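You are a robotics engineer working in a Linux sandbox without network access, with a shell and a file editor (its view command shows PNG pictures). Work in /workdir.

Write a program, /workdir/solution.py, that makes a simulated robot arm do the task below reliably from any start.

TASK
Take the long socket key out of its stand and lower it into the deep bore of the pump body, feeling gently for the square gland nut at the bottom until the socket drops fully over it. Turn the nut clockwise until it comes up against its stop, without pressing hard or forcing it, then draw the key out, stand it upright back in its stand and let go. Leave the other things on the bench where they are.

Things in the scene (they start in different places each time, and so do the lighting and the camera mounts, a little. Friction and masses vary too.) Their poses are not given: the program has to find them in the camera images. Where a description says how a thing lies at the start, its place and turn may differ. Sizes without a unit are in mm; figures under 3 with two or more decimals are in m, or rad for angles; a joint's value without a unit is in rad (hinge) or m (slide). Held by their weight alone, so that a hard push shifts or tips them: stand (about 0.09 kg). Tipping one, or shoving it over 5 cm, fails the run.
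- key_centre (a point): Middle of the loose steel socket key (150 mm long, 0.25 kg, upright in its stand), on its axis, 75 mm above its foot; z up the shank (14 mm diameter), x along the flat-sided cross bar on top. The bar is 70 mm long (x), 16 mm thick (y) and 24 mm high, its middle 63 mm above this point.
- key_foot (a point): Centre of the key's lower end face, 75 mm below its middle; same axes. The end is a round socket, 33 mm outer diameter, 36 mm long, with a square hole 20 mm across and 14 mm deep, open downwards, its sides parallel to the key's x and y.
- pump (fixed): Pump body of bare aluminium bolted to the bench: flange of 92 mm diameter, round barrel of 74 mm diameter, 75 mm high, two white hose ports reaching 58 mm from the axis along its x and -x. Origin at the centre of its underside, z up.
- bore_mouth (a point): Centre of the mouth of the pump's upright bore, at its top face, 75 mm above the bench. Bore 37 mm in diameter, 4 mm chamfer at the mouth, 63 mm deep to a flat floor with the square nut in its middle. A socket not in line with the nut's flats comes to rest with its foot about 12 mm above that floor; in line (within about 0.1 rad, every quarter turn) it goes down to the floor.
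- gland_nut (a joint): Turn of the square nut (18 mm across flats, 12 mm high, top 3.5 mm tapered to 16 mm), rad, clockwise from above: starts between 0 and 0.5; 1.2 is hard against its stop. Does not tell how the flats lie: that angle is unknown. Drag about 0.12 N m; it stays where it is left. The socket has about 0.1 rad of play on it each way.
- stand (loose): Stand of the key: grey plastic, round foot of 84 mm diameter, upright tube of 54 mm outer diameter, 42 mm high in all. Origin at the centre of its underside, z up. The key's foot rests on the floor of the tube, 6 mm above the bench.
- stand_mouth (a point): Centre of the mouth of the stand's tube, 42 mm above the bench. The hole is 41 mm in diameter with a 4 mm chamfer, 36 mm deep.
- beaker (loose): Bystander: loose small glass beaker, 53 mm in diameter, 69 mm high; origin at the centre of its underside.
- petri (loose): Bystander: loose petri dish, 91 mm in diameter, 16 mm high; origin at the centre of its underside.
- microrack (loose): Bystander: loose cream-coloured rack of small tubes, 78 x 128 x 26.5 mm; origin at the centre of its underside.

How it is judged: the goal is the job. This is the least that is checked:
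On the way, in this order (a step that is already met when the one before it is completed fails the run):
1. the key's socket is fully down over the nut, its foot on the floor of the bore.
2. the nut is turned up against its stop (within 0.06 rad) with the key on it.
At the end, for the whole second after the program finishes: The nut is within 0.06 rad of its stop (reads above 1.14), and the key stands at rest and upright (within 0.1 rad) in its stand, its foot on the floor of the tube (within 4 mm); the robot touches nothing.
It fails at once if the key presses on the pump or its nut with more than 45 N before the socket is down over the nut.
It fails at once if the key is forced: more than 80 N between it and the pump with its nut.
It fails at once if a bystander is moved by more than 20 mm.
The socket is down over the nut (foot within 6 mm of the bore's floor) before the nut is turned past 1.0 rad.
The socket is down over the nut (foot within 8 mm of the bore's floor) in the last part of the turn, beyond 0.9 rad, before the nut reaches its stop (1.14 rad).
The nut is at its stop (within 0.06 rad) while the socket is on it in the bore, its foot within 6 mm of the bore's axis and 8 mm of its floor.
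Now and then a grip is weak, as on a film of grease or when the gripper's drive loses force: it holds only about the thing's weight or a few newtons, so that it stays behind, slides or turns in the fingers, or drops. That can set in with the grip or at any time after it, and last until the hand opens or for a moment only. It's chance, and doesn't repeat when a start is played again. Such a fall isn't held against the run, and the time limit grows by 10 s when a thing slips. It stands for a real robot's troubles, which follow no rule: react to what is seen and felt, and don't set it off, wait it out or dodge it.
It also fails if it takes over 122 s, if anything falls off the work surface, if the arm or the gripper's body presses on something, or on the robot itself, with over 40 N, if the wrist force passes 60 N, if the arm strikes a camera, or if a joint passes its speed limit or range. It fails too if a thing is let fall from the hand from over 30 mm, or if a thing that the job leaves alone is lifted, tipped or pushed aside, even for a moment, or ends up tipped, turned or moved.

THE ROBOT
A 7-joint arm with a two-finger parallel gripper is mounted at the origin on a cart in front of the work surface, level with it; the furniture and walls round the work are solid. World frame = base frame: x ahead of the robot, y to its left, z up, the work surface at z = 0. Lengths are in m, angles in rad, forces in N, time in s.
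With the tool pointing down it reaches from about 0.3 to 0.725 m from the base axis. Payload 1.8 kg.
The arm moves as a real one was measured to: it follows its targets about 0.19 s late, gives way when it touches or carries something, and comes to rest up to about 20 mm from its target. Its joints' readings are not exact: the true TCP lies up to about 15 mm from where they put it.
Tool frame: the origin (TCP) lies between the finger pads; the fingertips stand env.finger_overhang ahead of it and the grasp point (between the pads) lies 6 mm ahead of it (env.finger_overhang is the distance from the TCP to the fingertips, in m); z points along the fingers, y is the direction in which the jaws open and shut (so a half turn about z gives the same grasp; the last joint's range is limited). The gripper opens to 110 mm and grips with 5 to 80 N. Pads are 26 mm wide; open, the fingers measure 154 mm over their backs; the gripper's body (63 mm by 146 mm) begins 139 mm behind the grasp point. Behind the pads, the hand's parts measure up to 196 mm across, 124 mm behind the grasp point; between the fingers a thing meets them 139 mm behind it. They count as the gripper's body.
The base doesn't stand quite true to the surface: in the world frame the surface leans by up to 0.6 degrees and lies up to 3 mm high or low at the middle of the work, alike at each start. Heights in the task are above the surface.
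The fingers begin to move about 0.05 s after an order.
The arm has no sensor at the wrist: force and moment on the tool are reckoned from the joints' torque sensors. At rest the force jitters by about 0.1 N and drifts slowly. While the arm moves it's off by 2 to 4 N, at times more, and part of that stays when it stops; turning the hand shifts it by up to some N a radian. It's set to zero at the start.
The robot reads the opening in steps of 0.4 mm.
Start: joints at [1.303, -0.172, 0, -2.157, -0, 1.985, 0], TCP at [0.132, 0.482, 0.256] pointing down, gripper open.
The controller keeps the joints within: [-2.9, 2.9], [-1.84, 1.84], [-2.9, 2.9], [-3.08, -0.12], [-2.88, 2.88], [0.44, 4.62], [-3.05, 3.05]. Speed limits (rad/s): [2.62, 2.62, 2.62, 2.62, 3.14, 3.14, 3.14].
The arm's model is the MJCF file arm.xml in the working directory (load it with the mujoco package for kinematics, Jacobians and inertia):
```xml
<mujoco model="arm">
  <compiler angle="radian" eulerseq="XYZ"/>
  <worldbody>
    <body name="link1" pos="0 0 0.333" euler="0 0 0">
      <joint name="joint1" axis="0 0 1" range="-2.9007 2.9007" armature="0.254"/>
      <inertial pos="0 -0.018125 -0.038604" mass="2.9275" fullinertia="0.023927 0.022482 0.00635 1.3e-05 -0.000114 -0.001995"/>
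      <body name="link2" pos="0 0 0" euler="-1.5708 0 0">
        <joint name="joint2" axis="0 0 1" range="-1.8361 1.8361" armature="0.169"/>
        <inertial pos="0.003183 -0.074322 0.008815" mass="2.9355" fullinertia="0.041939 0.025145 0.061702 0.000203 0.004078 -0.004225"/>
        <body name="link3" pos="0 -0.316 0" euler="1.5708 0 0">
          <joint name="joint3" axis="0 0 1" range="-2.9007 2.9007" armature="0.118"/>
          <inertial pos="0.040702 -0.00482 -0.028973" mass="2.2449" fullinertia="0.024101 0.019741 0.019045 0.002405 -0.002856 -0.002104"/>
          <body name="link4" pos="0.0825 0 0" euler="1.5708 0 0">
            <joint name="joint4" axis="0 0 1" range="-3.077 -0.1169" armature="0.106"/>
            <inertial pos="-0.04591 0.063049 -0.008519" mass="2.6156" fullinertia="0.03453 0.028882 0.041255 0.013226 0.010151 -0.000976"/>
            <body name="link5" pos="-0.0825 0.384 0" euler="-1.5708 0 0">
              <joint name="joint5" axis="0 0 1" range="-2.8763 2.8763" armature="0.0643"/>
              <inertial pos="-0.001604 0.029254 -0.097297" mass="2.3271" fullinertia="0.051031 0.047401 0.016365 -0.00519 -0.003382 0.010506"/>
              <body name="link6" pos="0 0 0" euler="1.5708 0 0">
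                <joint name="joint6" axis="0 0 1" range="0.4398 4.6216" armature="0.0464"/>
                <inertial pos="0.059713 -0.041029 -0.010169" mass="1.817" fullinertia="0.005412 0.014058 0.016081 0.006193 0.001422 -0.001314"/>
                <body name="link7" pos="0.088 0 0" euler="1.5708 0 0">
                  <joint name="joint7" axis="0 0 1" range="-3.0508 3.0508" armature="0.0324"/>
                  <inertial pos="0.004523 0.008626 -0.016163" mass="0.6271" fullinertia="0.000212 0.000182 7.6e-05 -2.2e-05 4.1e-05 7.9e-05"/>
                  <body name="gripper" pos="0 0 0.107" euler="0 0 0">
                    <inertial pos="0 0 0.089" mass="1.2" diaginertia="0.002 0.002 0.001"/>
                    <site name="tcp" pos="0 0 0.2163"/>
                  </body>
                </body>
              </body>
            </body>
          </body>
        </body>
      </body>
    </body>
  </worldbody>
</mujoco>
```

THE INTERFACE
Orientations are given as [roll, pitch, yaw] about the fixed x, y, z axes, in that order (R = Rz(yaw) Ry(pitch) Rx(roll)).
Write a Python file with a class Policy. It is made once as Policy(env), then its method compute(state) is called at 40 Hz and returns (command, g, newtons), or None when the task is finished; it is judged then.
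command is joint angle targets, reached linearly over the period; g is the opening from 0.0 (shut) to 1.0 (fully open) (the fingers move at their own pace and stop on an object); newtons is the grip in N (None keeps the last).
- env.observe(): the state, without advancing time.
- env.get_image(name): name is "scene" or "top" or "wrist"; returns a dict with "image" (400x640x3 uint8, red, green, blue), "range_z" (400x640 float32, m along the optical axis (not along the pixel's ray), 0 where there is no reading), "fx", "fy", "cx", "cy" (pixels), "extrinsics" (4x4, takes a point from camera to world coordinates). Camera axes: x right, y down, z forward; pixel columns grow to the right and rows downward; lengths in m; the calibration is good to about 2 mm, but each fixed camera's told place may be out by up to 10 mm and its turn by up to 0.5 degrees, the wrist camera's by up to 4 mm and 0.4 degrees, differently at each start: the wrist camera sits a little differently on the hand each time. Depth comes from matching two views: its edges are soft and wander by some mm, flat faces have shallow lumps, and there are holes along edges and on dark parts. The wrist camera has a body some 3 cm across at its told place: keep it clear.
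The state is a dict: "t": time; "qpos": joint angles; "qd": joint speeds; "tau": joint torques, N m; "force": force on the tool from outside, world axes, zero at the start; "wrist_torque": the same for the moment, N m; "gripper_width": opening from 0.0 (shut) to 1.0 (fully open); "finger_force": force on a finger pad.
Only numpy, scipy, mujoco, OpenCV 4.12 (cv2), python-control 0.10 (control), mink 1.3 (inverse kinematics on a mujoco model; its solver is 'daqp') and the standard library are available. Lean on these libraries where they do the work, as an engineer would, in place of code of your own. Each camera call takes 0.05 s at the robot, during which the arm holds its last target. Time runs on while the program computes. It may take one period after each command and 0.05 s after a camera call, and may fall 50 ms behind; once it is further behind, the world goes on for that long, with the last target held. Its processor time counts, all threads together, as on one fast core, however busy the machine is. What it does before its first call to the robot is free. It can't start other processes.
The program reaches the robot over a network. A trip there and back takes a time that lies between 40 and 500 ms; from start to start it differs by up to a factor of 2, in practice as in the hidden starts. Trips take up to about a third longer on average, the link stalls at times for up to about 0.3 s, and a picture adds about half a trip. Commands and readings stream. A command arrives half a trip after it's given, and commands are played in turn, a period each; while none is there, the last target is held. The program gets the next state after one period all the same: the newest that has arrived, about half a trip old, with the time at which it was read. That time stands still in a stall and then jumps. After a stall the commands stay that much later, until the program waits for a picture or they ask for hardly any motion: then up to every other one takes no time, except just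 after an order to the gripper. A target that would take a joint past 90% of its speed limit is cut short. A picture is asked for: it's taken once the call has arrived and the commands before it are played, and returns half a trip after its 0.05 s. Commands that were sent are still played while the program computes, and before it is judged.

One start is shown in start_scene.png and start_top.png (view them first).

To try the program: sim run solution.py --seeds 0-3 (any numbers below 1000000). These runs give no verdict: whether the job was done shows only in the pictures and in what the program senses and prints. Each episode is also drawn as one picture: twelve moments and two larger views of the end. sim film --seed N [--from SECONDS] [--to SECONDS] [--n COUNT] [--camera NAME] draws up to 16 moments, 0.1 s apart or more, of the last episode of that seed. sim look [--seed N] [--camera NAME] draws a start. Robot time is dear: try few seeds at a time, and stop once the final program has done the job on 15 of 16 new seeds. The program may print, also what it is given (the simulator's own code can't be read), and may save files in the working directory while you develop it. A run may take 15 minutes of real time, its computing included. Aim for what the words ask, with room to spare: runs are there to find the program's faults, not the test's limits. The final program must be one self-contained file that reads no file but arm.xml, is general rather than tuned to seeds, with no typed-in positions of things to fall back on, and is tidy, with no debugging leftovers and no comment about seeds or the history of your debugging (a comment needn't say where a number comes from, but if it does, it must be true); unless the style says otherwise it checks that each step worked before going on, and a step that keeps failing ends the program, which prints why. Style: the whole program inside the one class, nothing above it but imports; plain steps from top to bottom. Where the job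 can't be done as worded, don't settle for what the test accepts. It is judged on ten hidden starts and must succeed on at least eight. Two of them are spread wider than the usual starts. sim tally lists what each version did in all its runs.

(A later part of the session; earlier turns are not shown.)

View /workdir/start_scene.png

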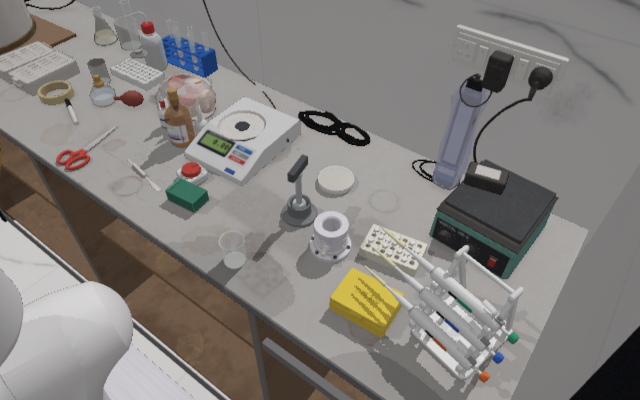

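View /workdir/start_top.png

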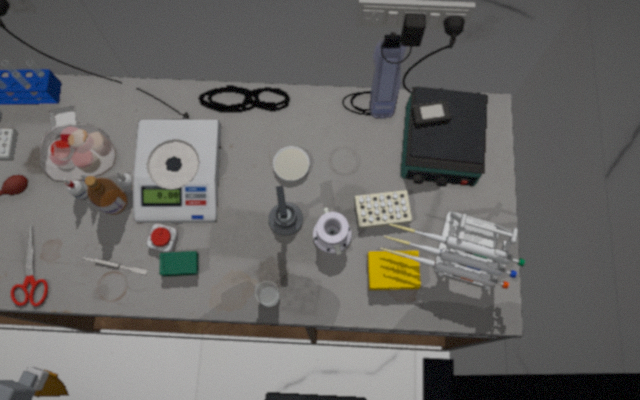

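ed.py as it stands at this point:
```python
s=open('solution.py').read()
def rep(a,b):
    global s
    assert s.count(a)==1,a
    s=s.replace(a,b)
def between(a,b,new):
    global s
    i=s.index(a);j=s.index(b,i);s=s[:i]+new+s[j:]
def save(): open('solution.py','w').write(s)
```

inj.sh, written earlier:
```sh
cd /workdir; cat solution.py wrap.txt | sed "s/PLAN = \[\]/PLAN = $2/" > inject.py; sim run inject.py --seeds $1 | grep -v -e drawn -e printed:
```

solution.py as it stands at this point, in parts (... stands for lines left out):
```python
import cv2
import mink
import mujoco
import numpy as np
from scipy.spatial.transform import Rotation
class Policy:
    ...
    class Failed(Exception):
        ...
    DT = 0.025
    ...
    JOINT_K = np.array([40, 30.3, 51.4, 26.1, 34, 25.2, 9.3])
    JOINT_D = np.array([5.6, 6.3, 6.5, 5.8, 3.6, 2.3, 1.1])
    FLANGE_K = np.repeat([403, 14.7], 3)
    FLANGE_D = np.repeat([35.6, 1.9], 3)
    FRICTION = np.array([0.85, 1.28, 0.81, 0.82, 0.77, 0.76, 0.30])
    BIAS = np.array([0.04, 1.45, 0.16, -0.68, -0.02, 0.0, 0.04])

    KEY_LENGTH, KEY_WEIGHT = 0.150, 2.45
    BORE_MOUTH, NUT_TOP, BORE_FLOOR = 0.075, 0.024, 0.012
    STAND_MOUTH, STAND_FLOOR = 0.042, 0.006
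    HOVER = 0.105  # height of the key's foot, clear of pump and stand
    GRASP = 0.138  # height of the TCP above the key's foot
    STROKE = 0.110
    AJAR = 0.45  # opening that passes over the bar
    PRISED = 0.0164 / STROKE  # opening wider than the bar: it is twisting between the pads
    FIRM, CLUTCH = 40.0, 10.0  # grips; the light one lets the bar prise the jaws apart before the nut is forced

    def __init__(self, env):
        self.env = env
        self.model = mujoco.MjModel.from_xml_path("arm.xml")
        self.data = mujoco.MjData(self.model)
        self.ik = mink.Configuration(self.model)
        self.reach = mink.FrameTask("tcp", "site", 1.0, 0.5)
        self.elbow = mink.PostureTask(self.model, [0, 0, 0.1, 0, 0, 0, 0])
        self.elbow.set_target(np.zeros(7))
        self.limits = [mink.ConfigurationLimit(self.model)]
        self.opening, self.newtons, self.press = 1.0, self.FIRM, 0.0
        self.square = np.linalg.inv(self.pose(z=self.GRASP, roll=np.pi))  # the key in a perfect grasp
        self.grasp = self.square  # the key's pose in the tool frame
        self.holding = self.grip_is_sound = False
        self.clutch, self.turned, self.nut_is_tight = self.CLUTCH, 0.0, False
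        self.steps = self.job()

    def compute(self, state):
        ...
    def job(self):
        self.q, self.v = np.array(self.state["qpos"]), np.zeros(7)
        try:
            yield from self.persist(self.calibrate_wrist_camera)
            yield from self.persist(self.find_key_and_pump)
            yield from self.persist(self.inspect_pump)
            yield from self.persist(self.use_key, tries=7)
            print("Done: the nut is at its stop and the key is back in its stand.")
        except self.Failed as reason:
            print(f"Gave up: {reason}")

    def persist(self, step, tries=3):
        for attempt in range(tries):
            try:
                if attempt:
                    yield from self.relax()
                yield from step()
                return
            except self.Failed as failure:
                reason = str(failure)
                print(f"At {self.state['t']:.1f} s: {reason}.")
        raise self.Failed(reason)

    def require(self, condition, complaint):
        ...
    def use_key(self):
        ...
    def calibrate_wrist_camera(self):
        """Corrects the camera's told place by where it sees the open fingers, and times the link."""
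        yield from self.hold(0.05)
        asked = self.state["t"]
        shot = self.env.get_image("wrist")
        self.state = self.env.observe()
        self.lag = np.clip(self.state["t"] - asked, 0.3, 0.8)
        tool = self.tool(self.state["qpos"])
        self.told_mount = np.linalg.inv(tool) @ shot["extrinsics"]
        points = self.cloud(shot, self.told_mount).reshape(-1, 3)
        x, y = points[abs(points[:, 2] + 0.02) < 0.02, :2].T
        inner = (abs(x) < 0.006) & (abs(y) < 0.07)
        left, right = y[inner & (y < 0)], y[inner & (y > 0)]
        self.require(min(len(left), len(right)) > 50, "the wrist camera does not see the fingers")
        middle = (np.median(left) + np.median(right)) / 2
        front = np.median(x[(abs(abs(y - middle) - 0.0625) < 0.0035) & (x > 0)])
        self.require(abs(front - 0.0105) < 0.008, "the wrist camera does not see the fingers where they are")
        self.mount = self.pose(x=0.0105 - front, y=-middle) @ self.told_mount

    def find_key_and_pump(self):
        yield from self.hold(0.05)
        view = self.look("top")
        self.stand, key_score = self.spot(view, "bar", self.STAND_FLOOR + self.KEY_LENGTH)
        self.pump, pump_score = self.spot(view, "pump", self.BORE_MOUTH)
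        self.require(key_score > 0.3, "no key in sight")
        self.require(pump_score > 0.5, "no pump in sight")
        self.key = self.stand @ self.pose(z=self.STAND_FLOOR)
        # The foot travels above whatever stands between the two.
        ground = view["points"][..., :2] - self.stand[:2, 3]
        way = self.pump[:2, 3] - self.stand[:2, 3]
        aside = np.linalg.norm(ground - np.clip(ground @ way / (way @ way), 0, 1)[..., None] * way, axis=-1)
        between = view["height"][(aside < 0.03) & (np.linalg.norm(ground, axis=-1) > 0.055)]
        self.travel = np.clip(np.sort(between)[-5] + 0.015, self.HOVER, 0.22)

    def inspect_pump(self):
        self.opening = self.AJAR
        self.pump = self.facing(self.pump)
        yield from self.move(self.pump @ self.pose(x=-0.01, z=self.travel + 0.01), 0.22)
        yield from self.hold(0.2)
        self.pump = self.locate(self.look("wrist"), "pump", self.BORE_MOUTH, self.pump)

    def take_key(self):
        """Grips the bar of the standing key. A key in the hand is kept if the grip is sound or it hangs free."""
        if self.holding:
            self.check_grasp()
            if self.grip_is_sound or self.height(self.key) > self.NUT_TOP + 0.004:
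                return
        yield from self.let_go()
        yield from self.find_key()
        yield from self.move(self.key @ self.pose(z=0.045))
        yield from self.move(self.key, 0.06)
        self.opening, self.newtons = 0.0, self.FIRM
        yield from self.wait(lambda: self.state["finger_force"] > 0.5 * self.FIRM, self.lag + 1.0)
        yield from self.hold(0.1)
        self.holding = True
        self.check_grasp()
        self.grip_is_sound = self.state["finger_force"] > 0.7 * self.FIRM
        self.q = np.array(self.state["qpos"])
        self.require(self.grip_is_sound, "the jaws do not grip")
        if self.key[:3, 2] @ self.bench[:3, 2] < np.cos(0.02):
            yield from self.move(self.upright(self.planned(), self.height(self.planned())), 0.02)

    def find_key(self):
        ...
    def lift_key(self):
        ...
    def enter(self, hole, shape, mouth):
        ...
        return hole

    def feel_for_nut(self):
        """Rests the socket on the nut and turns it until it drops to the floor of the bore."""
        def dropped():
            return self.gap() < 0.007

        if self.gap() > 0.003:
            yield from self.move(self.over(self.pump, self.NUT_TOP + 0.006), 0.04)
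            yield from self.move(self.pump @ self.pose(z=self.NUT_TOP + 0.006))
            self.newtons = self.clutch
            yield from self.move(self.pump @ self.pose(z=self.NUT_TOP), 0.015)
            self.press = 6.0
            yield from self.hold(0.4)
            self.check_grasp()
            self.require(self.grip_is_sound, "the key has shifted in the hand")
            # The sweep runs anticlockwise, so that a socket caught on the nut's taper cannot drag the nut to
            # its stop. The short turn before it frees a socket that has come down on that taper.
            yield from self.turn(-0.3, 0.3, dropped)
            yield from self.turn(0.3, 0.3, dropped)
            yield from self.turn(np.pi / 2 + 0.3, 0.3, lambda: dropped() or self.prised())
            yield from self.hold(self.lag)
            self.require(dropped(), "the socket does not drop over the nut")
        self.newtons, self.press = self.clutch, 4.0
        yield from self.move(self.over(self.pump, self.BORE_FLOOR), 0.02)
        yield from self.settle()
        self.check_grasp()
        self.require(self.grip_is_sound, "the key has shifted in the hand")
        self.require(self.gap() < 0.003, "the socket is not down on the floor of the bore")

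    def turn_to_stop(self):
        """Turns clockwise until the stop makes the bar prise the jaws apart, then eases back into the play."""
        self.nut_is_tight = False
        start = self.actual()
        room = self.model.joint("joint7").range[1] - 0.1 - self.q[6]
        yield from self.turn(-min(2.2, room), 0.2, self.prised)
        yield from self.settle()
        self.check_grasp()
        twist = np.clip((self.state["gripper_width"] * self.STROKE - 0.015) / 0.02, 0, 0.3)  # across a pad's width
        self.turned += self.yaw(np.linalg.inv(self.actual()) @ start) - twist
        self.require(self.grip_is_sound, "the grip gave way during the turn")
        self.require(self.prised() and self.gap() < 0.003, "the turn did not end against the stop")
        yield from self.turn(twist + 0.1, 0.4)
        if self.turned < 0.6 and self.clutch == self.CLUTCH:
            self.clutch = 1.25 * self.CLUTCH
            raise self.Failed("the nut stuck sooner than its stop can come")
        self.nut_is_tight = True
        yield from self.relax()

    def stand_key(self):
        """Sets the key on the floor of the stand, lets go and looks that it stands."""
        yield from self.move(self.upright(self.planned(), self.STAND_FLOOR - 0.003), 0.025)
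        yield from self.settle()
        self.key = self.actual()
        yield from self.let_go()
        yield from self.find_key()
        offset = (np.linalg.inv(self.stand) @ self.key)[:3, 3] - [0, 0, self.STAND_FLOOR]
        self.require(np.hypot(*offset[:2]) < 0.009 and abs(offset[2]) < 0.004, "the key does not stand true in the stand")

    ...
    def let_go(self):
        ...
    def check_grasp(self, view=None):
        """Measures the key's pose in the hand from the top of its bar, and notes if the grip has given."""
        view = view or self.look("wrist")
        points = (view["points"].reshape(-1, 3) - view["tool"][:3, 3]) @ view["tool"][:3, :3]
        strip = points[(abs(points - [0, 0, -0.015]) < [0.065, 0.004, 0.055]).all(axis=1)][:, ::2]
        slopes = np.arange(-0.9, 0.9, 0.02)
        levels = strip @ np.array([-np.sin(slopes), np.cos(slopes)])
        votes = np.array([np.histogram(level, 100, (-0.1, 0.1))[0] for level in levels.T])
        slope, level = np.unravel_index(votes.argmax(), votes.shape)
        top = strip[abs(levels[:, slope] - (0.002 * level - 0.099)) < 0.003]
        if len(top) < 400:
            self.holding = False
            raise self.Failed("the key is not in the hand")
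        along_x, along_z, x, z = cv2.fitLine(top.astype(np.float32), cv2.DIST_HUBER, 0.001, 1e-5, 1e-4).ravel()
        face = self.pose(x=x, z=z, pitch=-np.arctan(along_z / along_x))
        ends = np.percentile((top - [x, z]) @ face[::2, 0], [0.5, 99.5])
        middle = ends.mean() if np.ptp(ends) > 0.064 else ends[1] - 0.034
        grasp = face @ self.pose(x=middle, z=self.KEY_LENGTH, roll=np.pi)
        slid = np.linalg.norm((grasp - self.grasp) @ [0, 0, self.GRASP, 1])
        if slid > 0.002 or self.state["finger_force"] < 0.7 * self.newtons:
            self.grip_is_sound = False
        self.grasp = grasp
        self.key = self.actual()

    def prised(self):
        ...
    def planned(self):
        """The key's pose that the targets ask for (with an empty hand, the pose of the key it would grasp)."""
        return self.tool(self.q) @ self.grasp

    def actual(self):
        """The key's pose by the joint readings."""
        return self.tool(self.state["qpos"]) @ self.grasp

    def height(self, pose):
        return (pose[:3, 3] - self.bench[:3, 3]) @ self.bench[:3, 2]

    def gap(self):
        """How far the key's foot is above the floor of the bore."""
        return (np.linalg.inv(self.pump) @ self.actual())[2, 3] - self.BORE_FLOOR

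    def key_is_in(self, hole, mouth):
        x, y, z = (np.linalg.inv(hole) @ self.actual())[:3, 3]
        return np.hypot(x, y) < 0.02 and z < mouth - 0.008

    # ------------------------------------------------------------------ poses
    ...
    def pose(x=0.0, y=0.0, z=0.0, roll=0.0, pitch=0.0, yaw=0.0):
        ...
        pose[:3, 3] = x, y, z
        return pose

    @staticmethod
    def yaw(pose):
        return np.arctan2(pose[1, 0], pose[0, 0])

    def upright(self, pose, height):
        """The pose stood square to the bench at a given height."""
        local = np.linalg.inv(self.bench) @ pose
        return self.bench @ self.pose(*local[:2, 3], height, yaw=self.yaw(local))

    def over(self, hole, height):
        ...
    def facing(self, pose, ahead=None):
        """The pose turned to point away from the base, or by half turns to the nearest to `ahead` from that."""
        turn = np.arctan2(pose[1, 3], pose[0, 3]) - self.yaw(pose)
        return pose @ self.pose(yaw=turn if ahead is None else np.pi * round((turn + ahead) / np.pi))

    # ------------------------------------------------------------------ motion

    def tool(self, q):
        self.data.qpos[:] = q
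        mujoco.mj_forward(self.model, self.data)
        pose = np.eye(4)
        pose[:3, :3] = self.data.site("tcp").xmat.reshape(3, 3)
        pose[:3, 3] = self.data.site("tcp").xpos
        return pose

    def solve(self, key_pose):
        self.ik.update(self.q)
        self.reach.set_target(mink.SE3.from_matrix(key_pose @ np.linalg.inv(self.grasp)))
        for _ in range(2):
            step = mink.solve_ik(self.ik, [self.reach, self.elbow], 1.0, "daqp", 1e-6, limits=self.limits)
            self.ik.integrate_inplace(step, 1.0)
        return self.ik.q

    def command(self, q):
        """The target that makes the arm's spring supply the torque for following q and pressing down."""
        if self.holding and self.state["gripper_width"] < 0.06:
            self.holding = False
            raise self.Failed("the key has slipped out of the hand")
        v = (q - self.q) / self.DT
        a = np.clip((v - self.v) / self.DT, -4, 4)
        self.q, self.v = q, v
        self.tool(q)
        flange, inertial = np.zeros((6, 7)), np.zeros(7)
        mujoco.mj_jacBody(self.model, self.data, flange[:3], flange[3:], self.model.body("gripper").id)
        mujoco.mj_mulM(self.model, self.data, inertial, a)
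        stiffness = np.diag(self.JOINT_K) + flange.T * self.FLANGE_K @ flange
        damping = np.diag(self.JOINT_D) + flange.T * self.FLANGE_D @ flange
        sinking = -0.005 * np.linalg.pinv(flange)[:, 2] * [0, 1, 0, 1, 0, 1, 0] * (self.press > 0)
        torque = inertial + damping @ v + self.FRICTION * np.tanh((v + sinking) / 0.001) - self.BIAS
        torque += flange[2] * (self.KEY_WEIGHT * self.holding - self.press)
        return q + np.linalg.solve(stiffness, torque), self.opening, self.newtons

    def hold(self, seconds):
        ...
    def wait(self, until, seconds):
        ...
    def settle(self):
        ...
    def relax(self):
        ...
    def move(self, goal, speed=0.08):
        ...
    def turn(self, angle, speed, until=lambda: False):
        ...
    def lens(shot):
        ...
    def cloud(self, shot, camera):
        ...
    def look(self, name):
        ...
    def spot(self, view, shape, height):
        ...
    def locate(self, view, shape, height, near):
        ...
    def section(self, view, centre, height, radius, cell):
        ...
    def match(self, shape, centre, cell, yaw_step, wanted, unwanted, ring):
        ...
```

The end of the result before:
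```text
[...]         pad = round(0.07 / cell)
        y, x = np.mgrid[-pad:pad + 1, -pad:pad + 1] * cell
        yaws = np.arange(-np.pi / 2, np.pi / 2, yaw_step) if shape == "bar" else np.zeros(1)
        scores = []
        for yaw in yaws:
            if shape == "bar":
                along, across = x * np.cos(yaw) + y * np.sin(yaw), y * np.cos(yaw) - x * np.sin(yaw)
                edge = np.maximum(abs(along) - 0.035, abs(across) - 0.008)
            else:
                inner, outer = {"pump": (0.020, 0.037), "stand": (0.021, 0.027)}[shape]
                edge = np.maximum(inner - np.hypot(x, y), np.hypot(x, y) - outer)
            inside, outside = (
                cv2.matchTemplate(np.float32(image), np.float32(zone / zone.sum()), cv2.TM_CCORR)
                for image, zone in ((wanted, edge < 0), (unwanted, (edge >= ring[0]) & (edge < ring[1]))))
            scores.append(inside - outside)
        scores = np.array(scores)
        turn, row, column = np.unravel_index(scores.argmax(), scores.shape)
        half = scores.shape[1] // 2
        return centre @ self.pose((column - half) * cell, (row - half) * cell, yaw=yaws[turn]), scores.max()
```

```bash
cd /workdir; python - <<'E'
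from ed import *
rep('''        if len(top) < 400:
            self.holding = False
            raise self.Failed("the key is not in the hand")
''','''        if len(top) < 400:
            self.holding, self.grip_is_sound = self.state["finger_force"] > 0.5, False
            self.require(self.holding, "the key is not in the hand")
            return
''')
rep("slid > 0.002","slid > 0.003")
rep("        if self.gap() > 0.003:","        if self.gap() > 0.004:")
rep('self.require(self.gap() < 0.003,','self.require(self.gap() < 0.004,')
rep('and self.gap() < 0.003,','and self.gap() < 0.004,')
rep('''        if self.key[:3, 2] @ self.bench[:3, 2] < np.cos(0.02):
''','''        if self.lean(self.key) > 0.02:
''')
rep('''        self.require(np.hypot(*offset[:2]) < 0.009 and abs(offset[2]) < 0.004, "the key does not stand true in the stand")
''','''        self.require(np.hypot(*offset[:2]) < 0.009 and abs(offset[2]) < 0.004, "the key is not down in its stand")
        self.require(self.lean(self.key) < 0.06, "the key leans in its stand")
''')
rep('''    def height(self, pose):
        return (pose[:3, 3] - self.bench[:3, 3]) @ self.bench[:3, 2]

''','')
rep('''    def upright(self, pose, height):''','''    def height(self, pose):
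        return (pose[:3, 3] - self.bench[:3, 3]) @ self.bench[:3, 2]

    def lean(self, pose):
        return np.linalg.norm(np.cross(pose[:3, 2], self.bench[:3, 2]))

    def upright(self, pose, height):''')
rep('''        twist = np.clip((self.state["gripper_width"] * self.STROKE - 0.015) / 0.02, 0, 0.3)  # across a pad's width
''','''        # Lightly gripped, the bar reads 15 mm thick, and about 20 mm more for each radian of twist.
        twist = np.clip((self.state["gripper_width"] * self.STROKE - 0.015) / 0.02, 0, 0.3)
''')
rep("    STROKE = 0.110\n","    STROKE = 0.110\n    FINGER_FRONT = 0.0105  # tool x of the fingers' faces that are turned to the wrist camera\n")
rep('''abs(front - 0.0105) < 0.008, "the wrist camera does not see the fingers where they are")''','''abs(front - self.FINGER_FRONT) < 0.008, "the wrist camera sees the fingers out of place")''')
rep("x=0.0105 - front","x=self.FINGER_FRONT - front")
rep('''print("Done: the nut is at its stop and the key is back in its stand.")''','''print(f"Done: the key turned {self.turned:.2f} rad to the nut's stop and is back in its stand.")''')
rep('''print(f"Gave up: {reason}")''','''print(f"Gave up: {reason}.")''')
rep('''    def find_key_and_pump(self):
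''','''    def find_key_and_pump(self):
        """Finds both roughly from above; the stand is taken to be under the key."""
''')
rep('''    def inspect_pump(self):
''','''    def inspect_pump(self):
        """Finds the bore closely, while the hand is still empty."""
''')
rep('''    def persist(self, step, tries=3):
''','''    def persist(self, step, tries=3):
        """Runs a step until its checks pass, or fails with the last complaint."""
''')
rep('''    def tool(self, q):
''','''    def tool(self, q):
        """Puts the arm's model at q and returns the tool's pose."""
''')
rep('''    def solve(self, key_pose):
''','''    def solve(self, key_pose):
        """The joint angles, close to the present ones, that hold the key at this pose."""
''')
rep('''        sinking = -0.005''','''        # While pressing, the pitch joints' friction is offset as if the hand were sinking.
        sinking = -0.005''')
rep('''        self.clutch, self.turned, self.nut_is_tight = self.CLUTCH, 0.0, False
''','''        self.clutch, self.turned, self.nut_is_tight = self.CLUTCH, 0.0, False
        self.lag = 0.8  # time for a command's effect to show in the readings, until it has been timed
''')
rep('''        slopes = np.arange(-0.9, 0.9, 0.02)
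''','''        # Seen from the side, the top of the bar is the line that most points between the pads vote for.
        slopes = np.arange(-0.9, 0.9, 0.02)
''')
save()
E
python - <<'E'
import numpy as np
from solution import Policy
for xy in ((.33,0),(.35,-.2),(.72,0),(.70,.22),(.68,-.25),(.4,.3)):
    p=Policy(None);p.q=np.array([1.303,-.172,0,-2.157,0,1.985,0]);p.v=np.zeros(7);p.bench=p.pose(z=.01,roll=-.015,pitch=-.015);p.state={}
    H=p.facing(p.upright(p.pose(*xy),0));C=[];E=[]
    for g,sp in ((H@p.pose(z=.115),.22),(H@p.pose(z=.012),.08)):
        C+=[c[0] for c in p.move(g,sp)];E.append(abs(p.planned()-g).max())
    for a in (1.87,-4.2):C+=[c[0] for c in p.turn(a,.3)]
    C=np.array(C);print(xy,np.round(E,5),'speed',(abs(np.diff(C,axis=0))*40/[2.62,2.62,2.62,2.62,3.14,3.14,3.14]).max().round(2),'limit margin',min((C-p.model.jnt_range[:,0]).min(),(p.model.jnt_range[:,1]-C).min()).round(2))
E
awk 'length>120' solution.py; sim run solution.py --seeds 100-107 | grep -v printed:
```

```text
(0.33, 0) [0. 0.] speed 1.5 limit margin 0.24
(0.35, -0.2) [0. 0.] speed 1.5 limit margin 0.32
(0.72, 0) [0. 0.] speed 1.47 limit margin 0.66
(0.7, 0.22) [0. 0.] speed 1.46 limit margin 0.65
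(0.68, -0.25) [0. 0.] speed 1.47 limit margin 0.6
(0.4, 0.3) [0. 0.] speed 1.49 limit margin 0.64
seed 100: ran (49.93 s, 0.53 s of it while the program computed)
  peaks (forces smoothed over 0.04 s; joint_speed as a share of its limit): {'wrist_N': 5.85, 'joint_speed': 0.39}
    Done: the key turned 1.06 rad to the nut's stop and is back in its stand.
seed 101: ran (39.29 s, 0.53 s of it while the program computed)
  peaks (forces smoothed over 0.04 s; joint_speed as a share of its limit): {'wrist_N': 4.37, 'joint_speed': 0.34}
    Done: the key turned 0.84 rad to the nut's stop and is back in its stand.
seed 102: ran (42.68 s, 0.51 s of it while the program computed)
  peaks (forces smoothed over 0.04 s; joint_speed as a share of its limit): {'wrist_N': 4.47, 'joint_speed': 0.39}
    Done: the key turned 0.92 rad to the nut's stop and is back in its stand.
seed 103: ran (46.68 s, 0.64 s of it while the program computed)
  peaks (forces smoothed over 0.04 s; joint_speed as a share of its limit): {'wrist_N': 5.16, 'joint_speed': 0.43}
    Done: the key turned 1.40 rad to the nut's stop and is back in its stand.
seed 104: ran (50.25 s, 0.51 s of it while the program computed)
  peaks (forces smoothed over 0.04 s; joint_speed as a share of its limit): {'wrist_N': 4.52, 'joint_speed': 0.36}
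    Done: the key turned 1.27 rad to the nut's stop and is back in its stand.
seed 105: ran (56.54 s, 0.82 s of it while the program computed)
  peaks (forces smoothed over 0.04 s; joint_speed as a share of its limit): {'wrist_N': 5.31, 'joint_speed': 0.42}
    At 19.1 s: the key has shifted in the hand.
    Done: the key turned 1.26 rad to the nut's stop and is back in its stand.
seed 106: ran (46.73 s, 0.68 s of it while the program computed)
  peaks (forces smoothed over 0.04 s; joint_speed as a share of its limit): {'wrist_N': 4.9, 'joint_speed': 0.42}
    Done: the key turned 1.31 rad to the nut's stop and is back in its stand.
seed 107: ran (48.63 s, 0.57 s of it while the program computed)
  peaks (forces smoothed over 0.04 s; joint_speed as a share of its limit): {'wrist_N': 6.94, 'joint_speed': 0.37}
    Done: the key turned 1.41 rad to the nut's stop and is back in its stand.
seed 100 drawn, picture: /workdir/pics/film_47_100.png
seed 101 drawn, picture: /workdir/pics/film_47_101.png
seed 102 drawn, picture: /workdir/pics/film_47_102.png
seed 103 drawn, picture: /workdir/pics/film_47_103.png
seed 104 drawn, picture: /workdir/pics/film_47_104.png
seed 105 drawn, picture: /workdir/pics/film_47_105.png
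seed 106 drawn, picture: /workdir/pics/film_47_106.png
seed 107 drawn, picture: /workdir/pics/film_47_107.png
8 run
```

```bash
cd /workdir; sim run solution.py --seeds 108-115 | grep -v -e printed: -e drawn; sim tally; python - <<'E'
import cv2,glob,numpy as np
for n,r in enumerate((range(100,108),range(108,116))):
    T=[cv2.imread(sorted(glob.glob(f'pics/film_*_{s}.png'))[-1]) for s in r]
    T=[cv2.resize(t[675:],None,fx=.75,fy=.75) for t in T]
    cv2.imwrite(f'end{n}.png',np.vstack([np.hstack(T[i:i+2]) for i in range(0,8,2)]))
E
```

View /workdir/pics/film_47_105.png

View /workdir/end0.png

View /workdir/end1.png

```text
seed 108: ran (42.68 s, 0.53 s of it while the program computed)
  peaks (forces smoothed over 0.04 s; joint_speed as a share of its limit): {'wrist_N': 5.28, 'joint_speed': 0.46}
    Done: the key turned 0.73 rad to the nut's stop and is back in its stand.
seed 109: ran (45.71 s, 0.59 s of it while the program computed)
  peaks (forces smoothed over 0.04 s; joint_speed as a share of its limit): {'wrist_N': 4.95, 'joint_speed': 0.42}
    Done: the key turned 1.04 rad to the nut's stop and is back in its stand.
seed 110: ran (46.51 s, 0.57 s of it while the program computed)
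  peaks (forces smoothed over 0.04 s; joint_speed as a share of its limit): {'wrist_N': 5.53, 'joint_speed': 0.39}
    Done: the key turned 1.13 rad to the nut's stop and is back in its stand.
seed 111: ran (47.01 s, 0.5 s of it while the program computed)
  peaks (forces smoothed over 0.04 s; joint_speed as a share of its limit): {'wrist_N': 7.22, 'joint_speed': 0.42}
    Done: the key turned 1.46 rad to the nut's stop and is back in its stand.
seed 112: ran (48.07 s, 0.85 s of it while the program computed)
  peaks (forces smoothed over 0.04 s; joint_speed as a share of its limit): {'wrist_N': 4.26, 'joint_speed': 0.39}
    At 9.5 s: the jaws do not grip.
    Done: the key turned 0.65 rad to the nut's stop and is back in its stand.
seed 113: ran (46.09 s, 0.54 s of it while the program computed)
  peaks (forces smoothed over 0.04 s; joint_speed as a share of its limit): {'wrist_N': 4.7, 'joint_speed': 0.43}
    Done: the key turned 1.22 rad to the nut's stop and is back in its stand.
seed 114: ran (44.56 s, 0.54 s of it while the program computed)
  peaks (forces smoothed over 0.04 s; joint_speed as a share of its limit): {'wrist_N': 5.97, 'joint_speed': 0.36}
    Done: the key turned 1.18 rad to the nut's stop and is back in its stand.
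seed 115: ran (44.13 s, 0.58 s of it while the program computed)
  peaks (forces smoothed over 0.04 s; joint_speed as a share of its limit): {'wrist_N': 5.58, 'joint_speed': 0.4}
    Done: the key turned 1.17 rad to the nut's stop and is back in its stand.
8 run
version 1, probe.py: 2 runs, on seeds 1-2; peak wrist force 1 N, highest fall 0 mm, largest shift of a thing to be left alone 0 mm
version 2, ident.py: 1 runs, on seeds 3; peak wrist force 5 N, highest fall 0 mm, largest shift of a thing to be left alone 0 mm
version 3, snap.py: 12 runs, on seeds 10-21; peak wrist force 0 N, highest fall 0 mm, largest shift of a thing to be left alone 0 mm
version 4, dev.py: 2 runs, on seeds 11-12; peak wrist force 5 N, highest fall 0 mm, largest shift of a thing to be left alone 0 mm
version 5, dev.py: 2 runs, on seeds 12-13; peak wrist force 6 N, highest fall 0 mm, largest shift of a thing to be left alone 0 mm
version 6, dev.py: 8 runs, on seeds 14-21; peak wrist force 7 N, highest fall 1 mm, largest shift of a thing to be left alone 0 mm
version 7, dev.py: 8 runs, on seeds 22-29; peak wrist force 6 N, highest fall 0 mm, largest shift of a thing to be left alone 0 mm
version 8, inject.py: 1 runs, on seeds 30; peak wrist force 1 N, highest fall 0 mm, largest shift of a thing to be left alone 0 mm
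version 9, inject.py: 1 runs, on seeds 31; peak wrist force 6 N, highest fall 50 mm, largest shift of a thing to be left alone 0 mm
version 10, inject.py: 1 runs, on seeds 30; peak wrist force 7 N, highest fall 52 mm, largest shift of a thing to be left alone 0 mm
version 11, inject.py: 1 runs, on seeds 32; peak wrist force 6 N, highest fall 2 mm, largest shift of a thing to be left alone 0 mm
version 12, solution.py as it stands: 16 runs, on seeds 100-115; peak wrist force 7 N, highest fall 0 mm, largest shift of a thing to be left alone 0 mm
```

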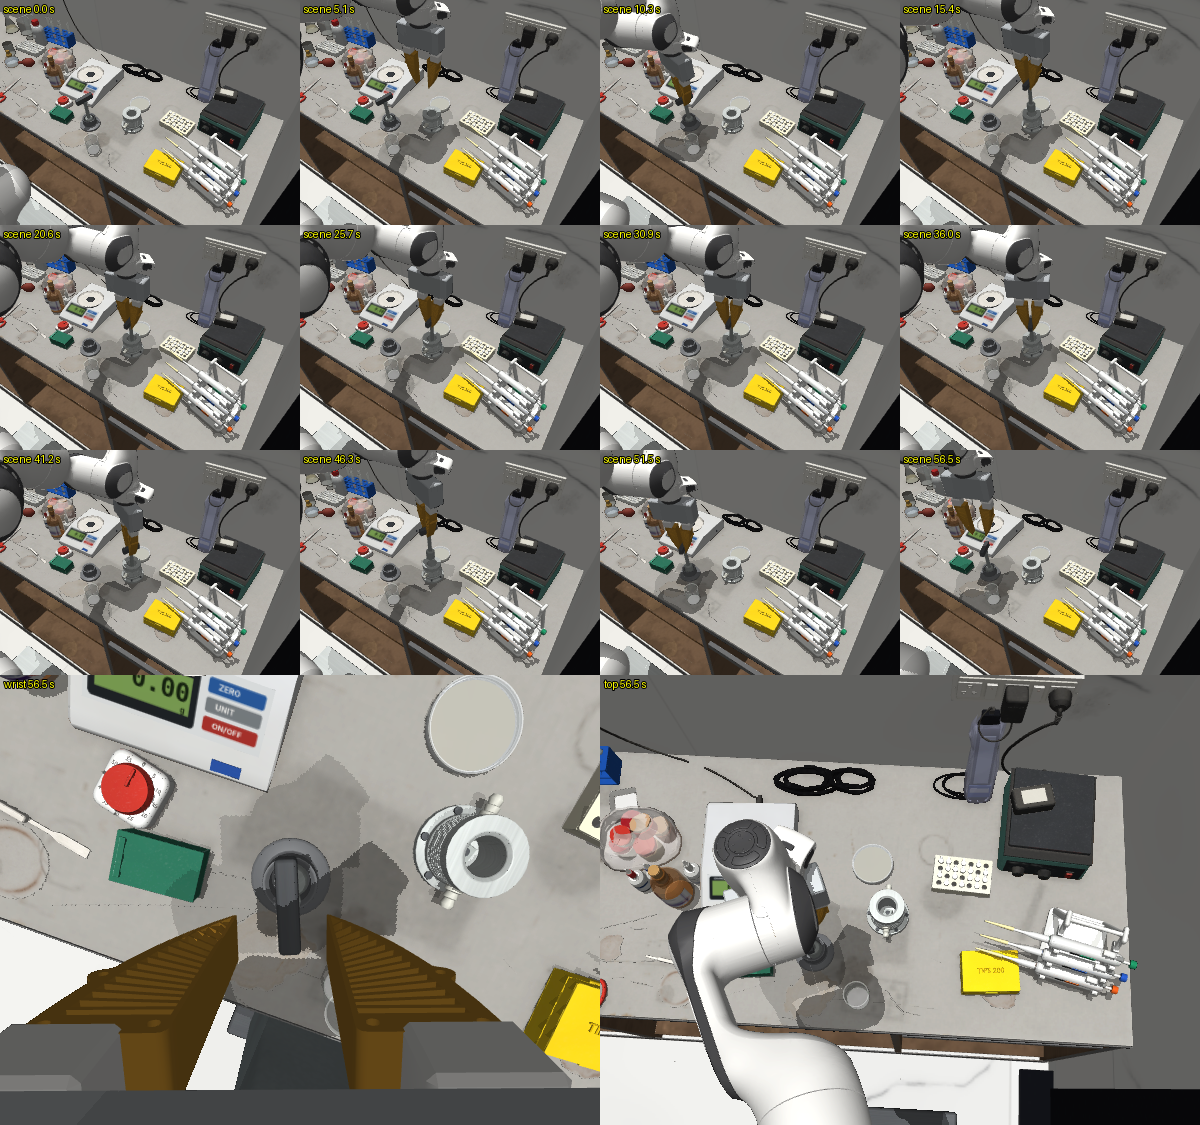

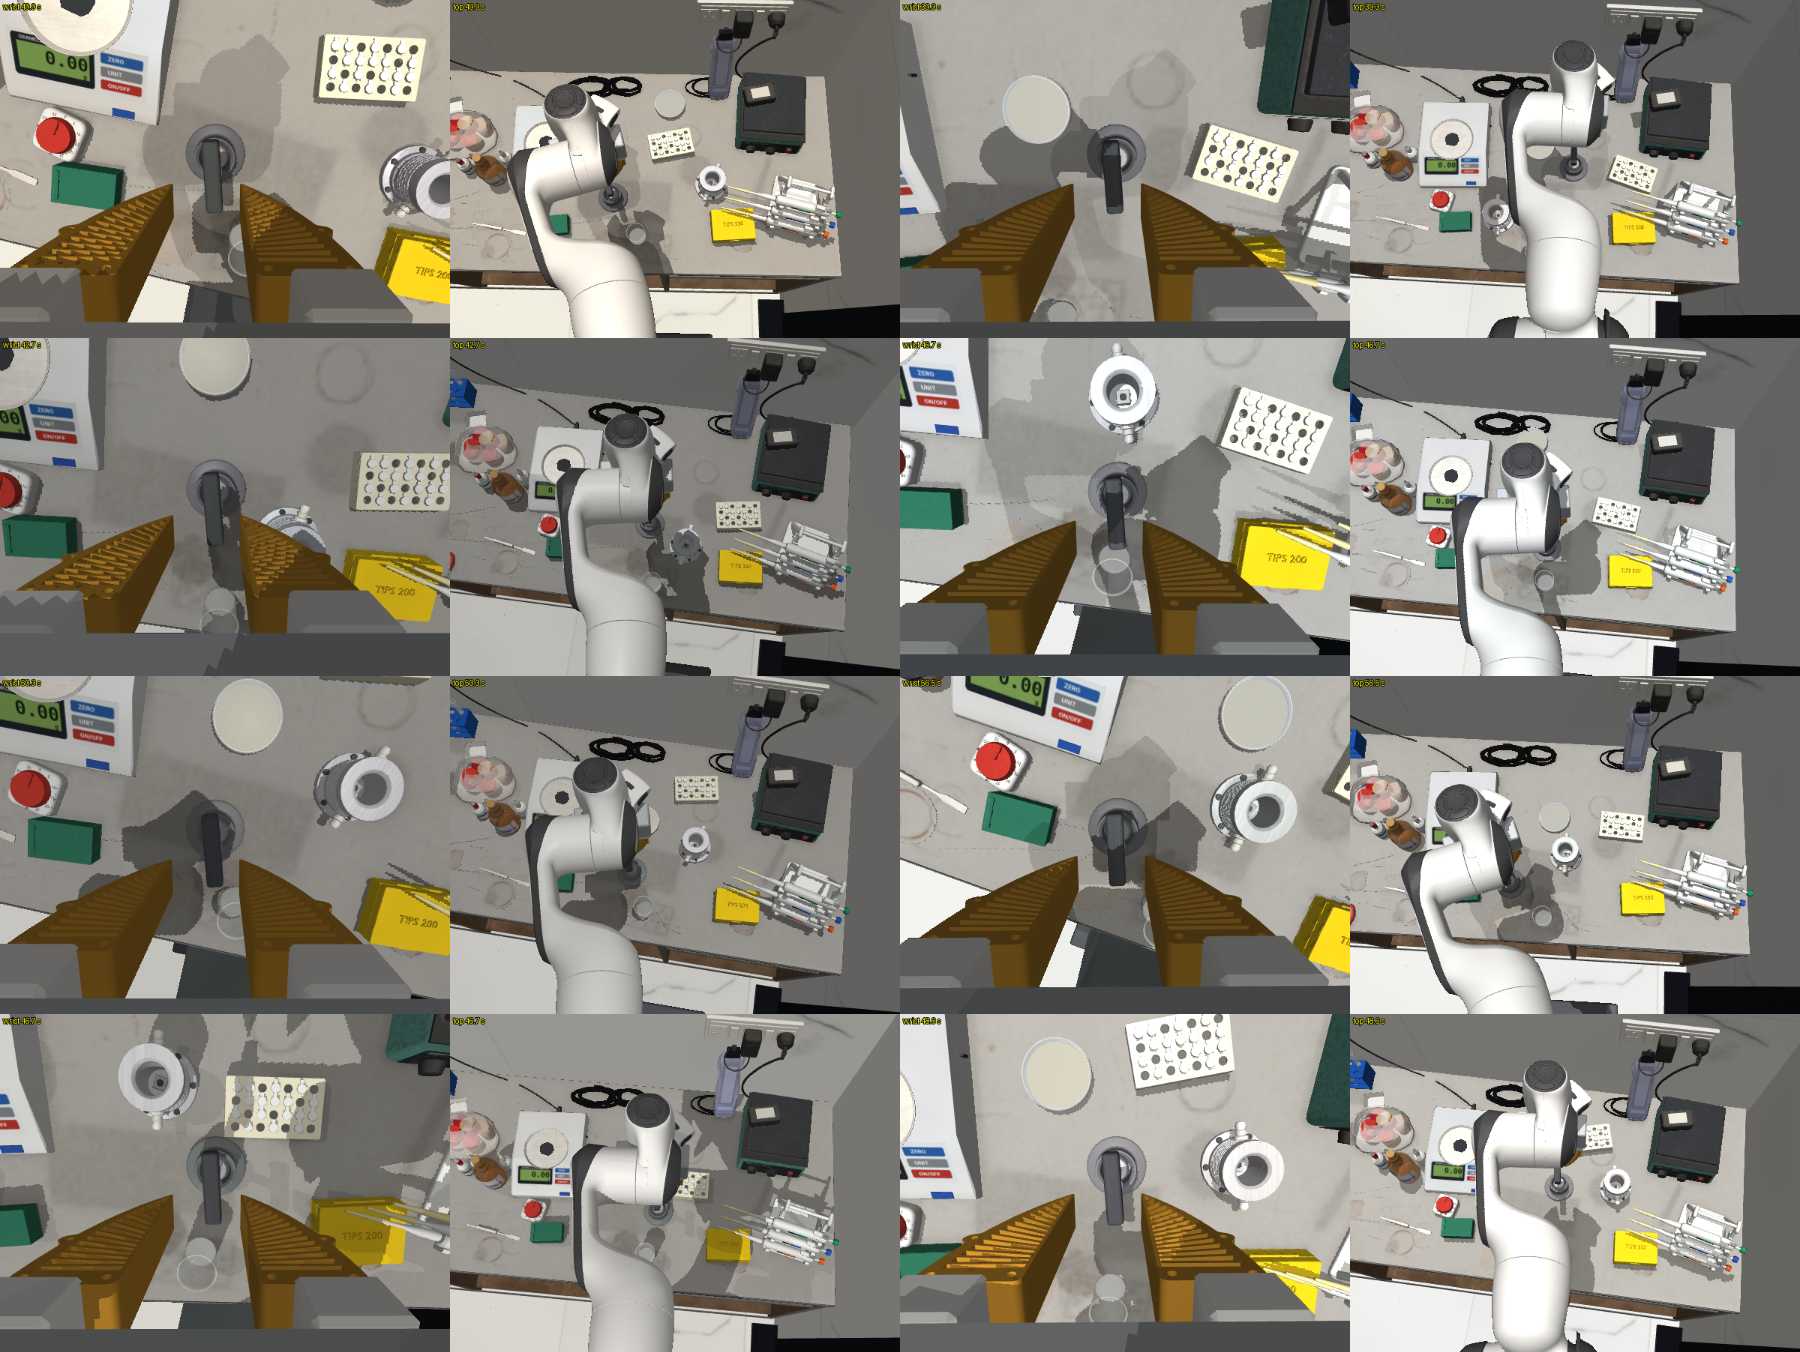

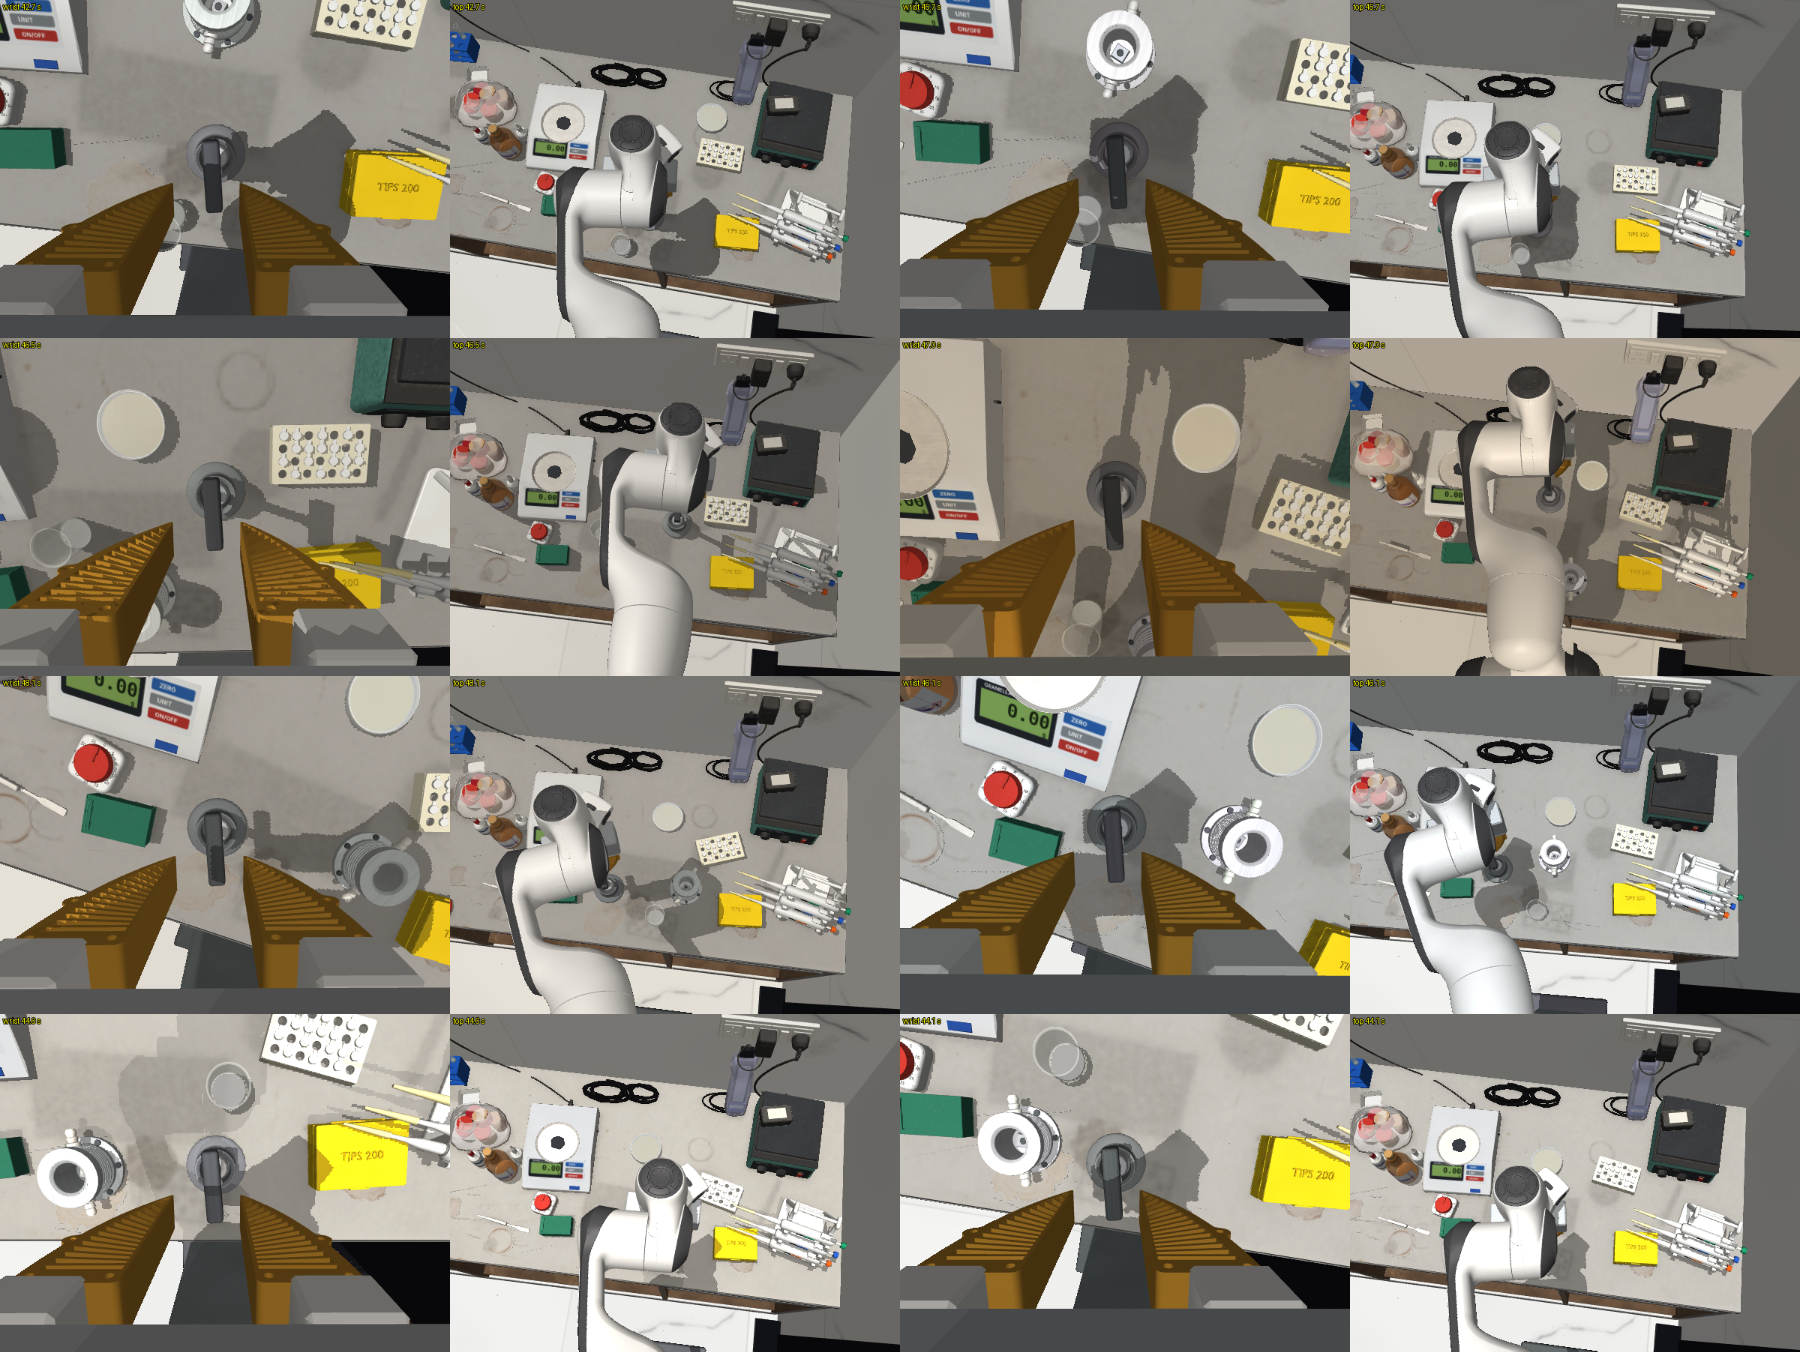

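```bash
cd /workdir; sed -i 's/^        k = s._seen/        if who == "turn_to_stop": print("      turned before %.2f, clutch %.1f" % (s.turned, s.clutch)); s.clutch = 12.5\n        k = s._seen/' wrap.txt; sh inj.sh 112 "[('turn_to_stop','pump',1,45,25,.17)]"
```

```text
seed 112: ran (60.84 s, 0.88 s of it while the program computed)
  peaks (forces smoothed over 0.04 s; joint_speed as a share of its limit): {'wrist_N': 7.25, 'joint_speed': 0.39}
      9.5 take_key      stand  -2.0   0.2   5.8 tilt 0.002 yaw -0.11 | grasp  -1.7   0.9  0.001 w 13.7 f 40.0 UNSOUND
     10.5 lift_key      stand  -1.6   0.0  26.1 tilt 0.001 yaw -0.11 | grasp  -1.7   1.0  0.002 w 13.7 f 40.0 
     12.0 lift_key      stand  -1.8  -0.4 106.8 tilt 0.001 yaw -0.11 | grasp  -1.2   1.0  0.002 w 13.7 f 40.0 
     14.5 enter         pump   -0.2   0.4  91.9 tilt 0.001 yaw -0.00 | grasp  -1.4   1.0  0.002 w 13.7 f 40.0 
     16.6 enter         pump   -0.1   1.0  58.1 tilt 0.000 yaw -0.00 | grasp  -1.6   1.0  0.001 w 13.7 f 40.0 
     18.6 feel_for_nut  pump   -0.7   0.3  20.6 tilt 0.001 yaw  0.00 | grasp  -1.3   1.0 -0.000 w 15.1 f 10.0 
     22.5 feel_for_nut  pump   -1.2   0.6  12.1 tilt 0.011 yaw -0.05 | grasp  -2.4   1.0  0.008 w 15.1 f 10.0 
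     27.5 turn_to_stop  pump   -1.0   1.0  12.0 tilt 0.012 yaw -0.82 | grasp  -3.5   1.1  0.013 w 18.3 f 11.9 
          turned before 0.00, clutch 10.0
       INJECT turn_to_stop pump 1
     29.8 lift_key      pump    0.6   0.7  12.2 tilt 0.003 yaw -0.56 | grasp  -4.8 -24.5  0.019 w 18.6 f 0.0 UNSOUND
    At 30.6 s: the key slides in the hand.
     31.6 take_key      pump   -0.2   0.5  14.1 tilt 0.003 yaw -0.56 | grasp  -4.6 -24.5  0.019 w 13.4 f 40.0 UNSOUND
     36.6 take_key      pump   -1.6  -0.4  12.2 tilt 0.005 yaw -0.54 | grasp  -2.8   1.3  0.002 w 15.5 f 6.4 UNSOUND
    At 36.6 s: the jaws do not grip.
     37.6 take_key      pump   -1.1  -0.2  12.2 tilt 0.005 yaw -0.54 | grasp  -3.3   0.7  0.005 w 15.5 f 6.4 UNSOUND
     42.8 take_key      pump   -1.4  -0.6  12.2 tilt 0.005 yaw -0.53 | grasp  -2.3   0.7  0.003 w 13.4 f 40.0 UNSOUND
     44.2 feel_for_nut  pump   -0.7   0.6  12.1 tilt 0.004 yaw -0.52 | grasp  -2.7   0.8  0.005 w 15.1 f 12.5 
     47.1 turn_to_stop  pump   -0.1   1.2  12.0 tilt 0.006 yaw -0.88 | grasp  -2.6   0.8  0.007 w 17.6 f 16.8 
          turned before 0.61, clutch 12.5
     49.3 lift_key      pump    0.2   0.5  29.9 tilt 0.002 yaw -0.65 | grasp  -2.7   0.7  0.007 w 13.4 f 39.8 
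     50.7 lift_key      pump   -1.0   0.4 107.2 tilt 0.001 yaw -0.66 | grasp  -3.0   0.8  0.008 w 13.4 f 39.8 
     53.4 enter         stand   0.3  -0.6  57.7 tilt 0.000 yaw  0.00 | grasp  -2.5   0.7  0.006 w 13.4 f 39.8 
     55.3 enter         stand  -0.6   0.9  25.3 tilt 0.001 yaw -0.00 | grasp  -2.2   0.7  0.004 w 13.4 f 39.8 
    Done: the key turned 0.83 rad to the nut's stop and is back in its stand.
    LOG d/run_20268790192.pk turned 0.83 travel 0.105 end [ 0.0025 -0.0013  0.0059]
1 run
```

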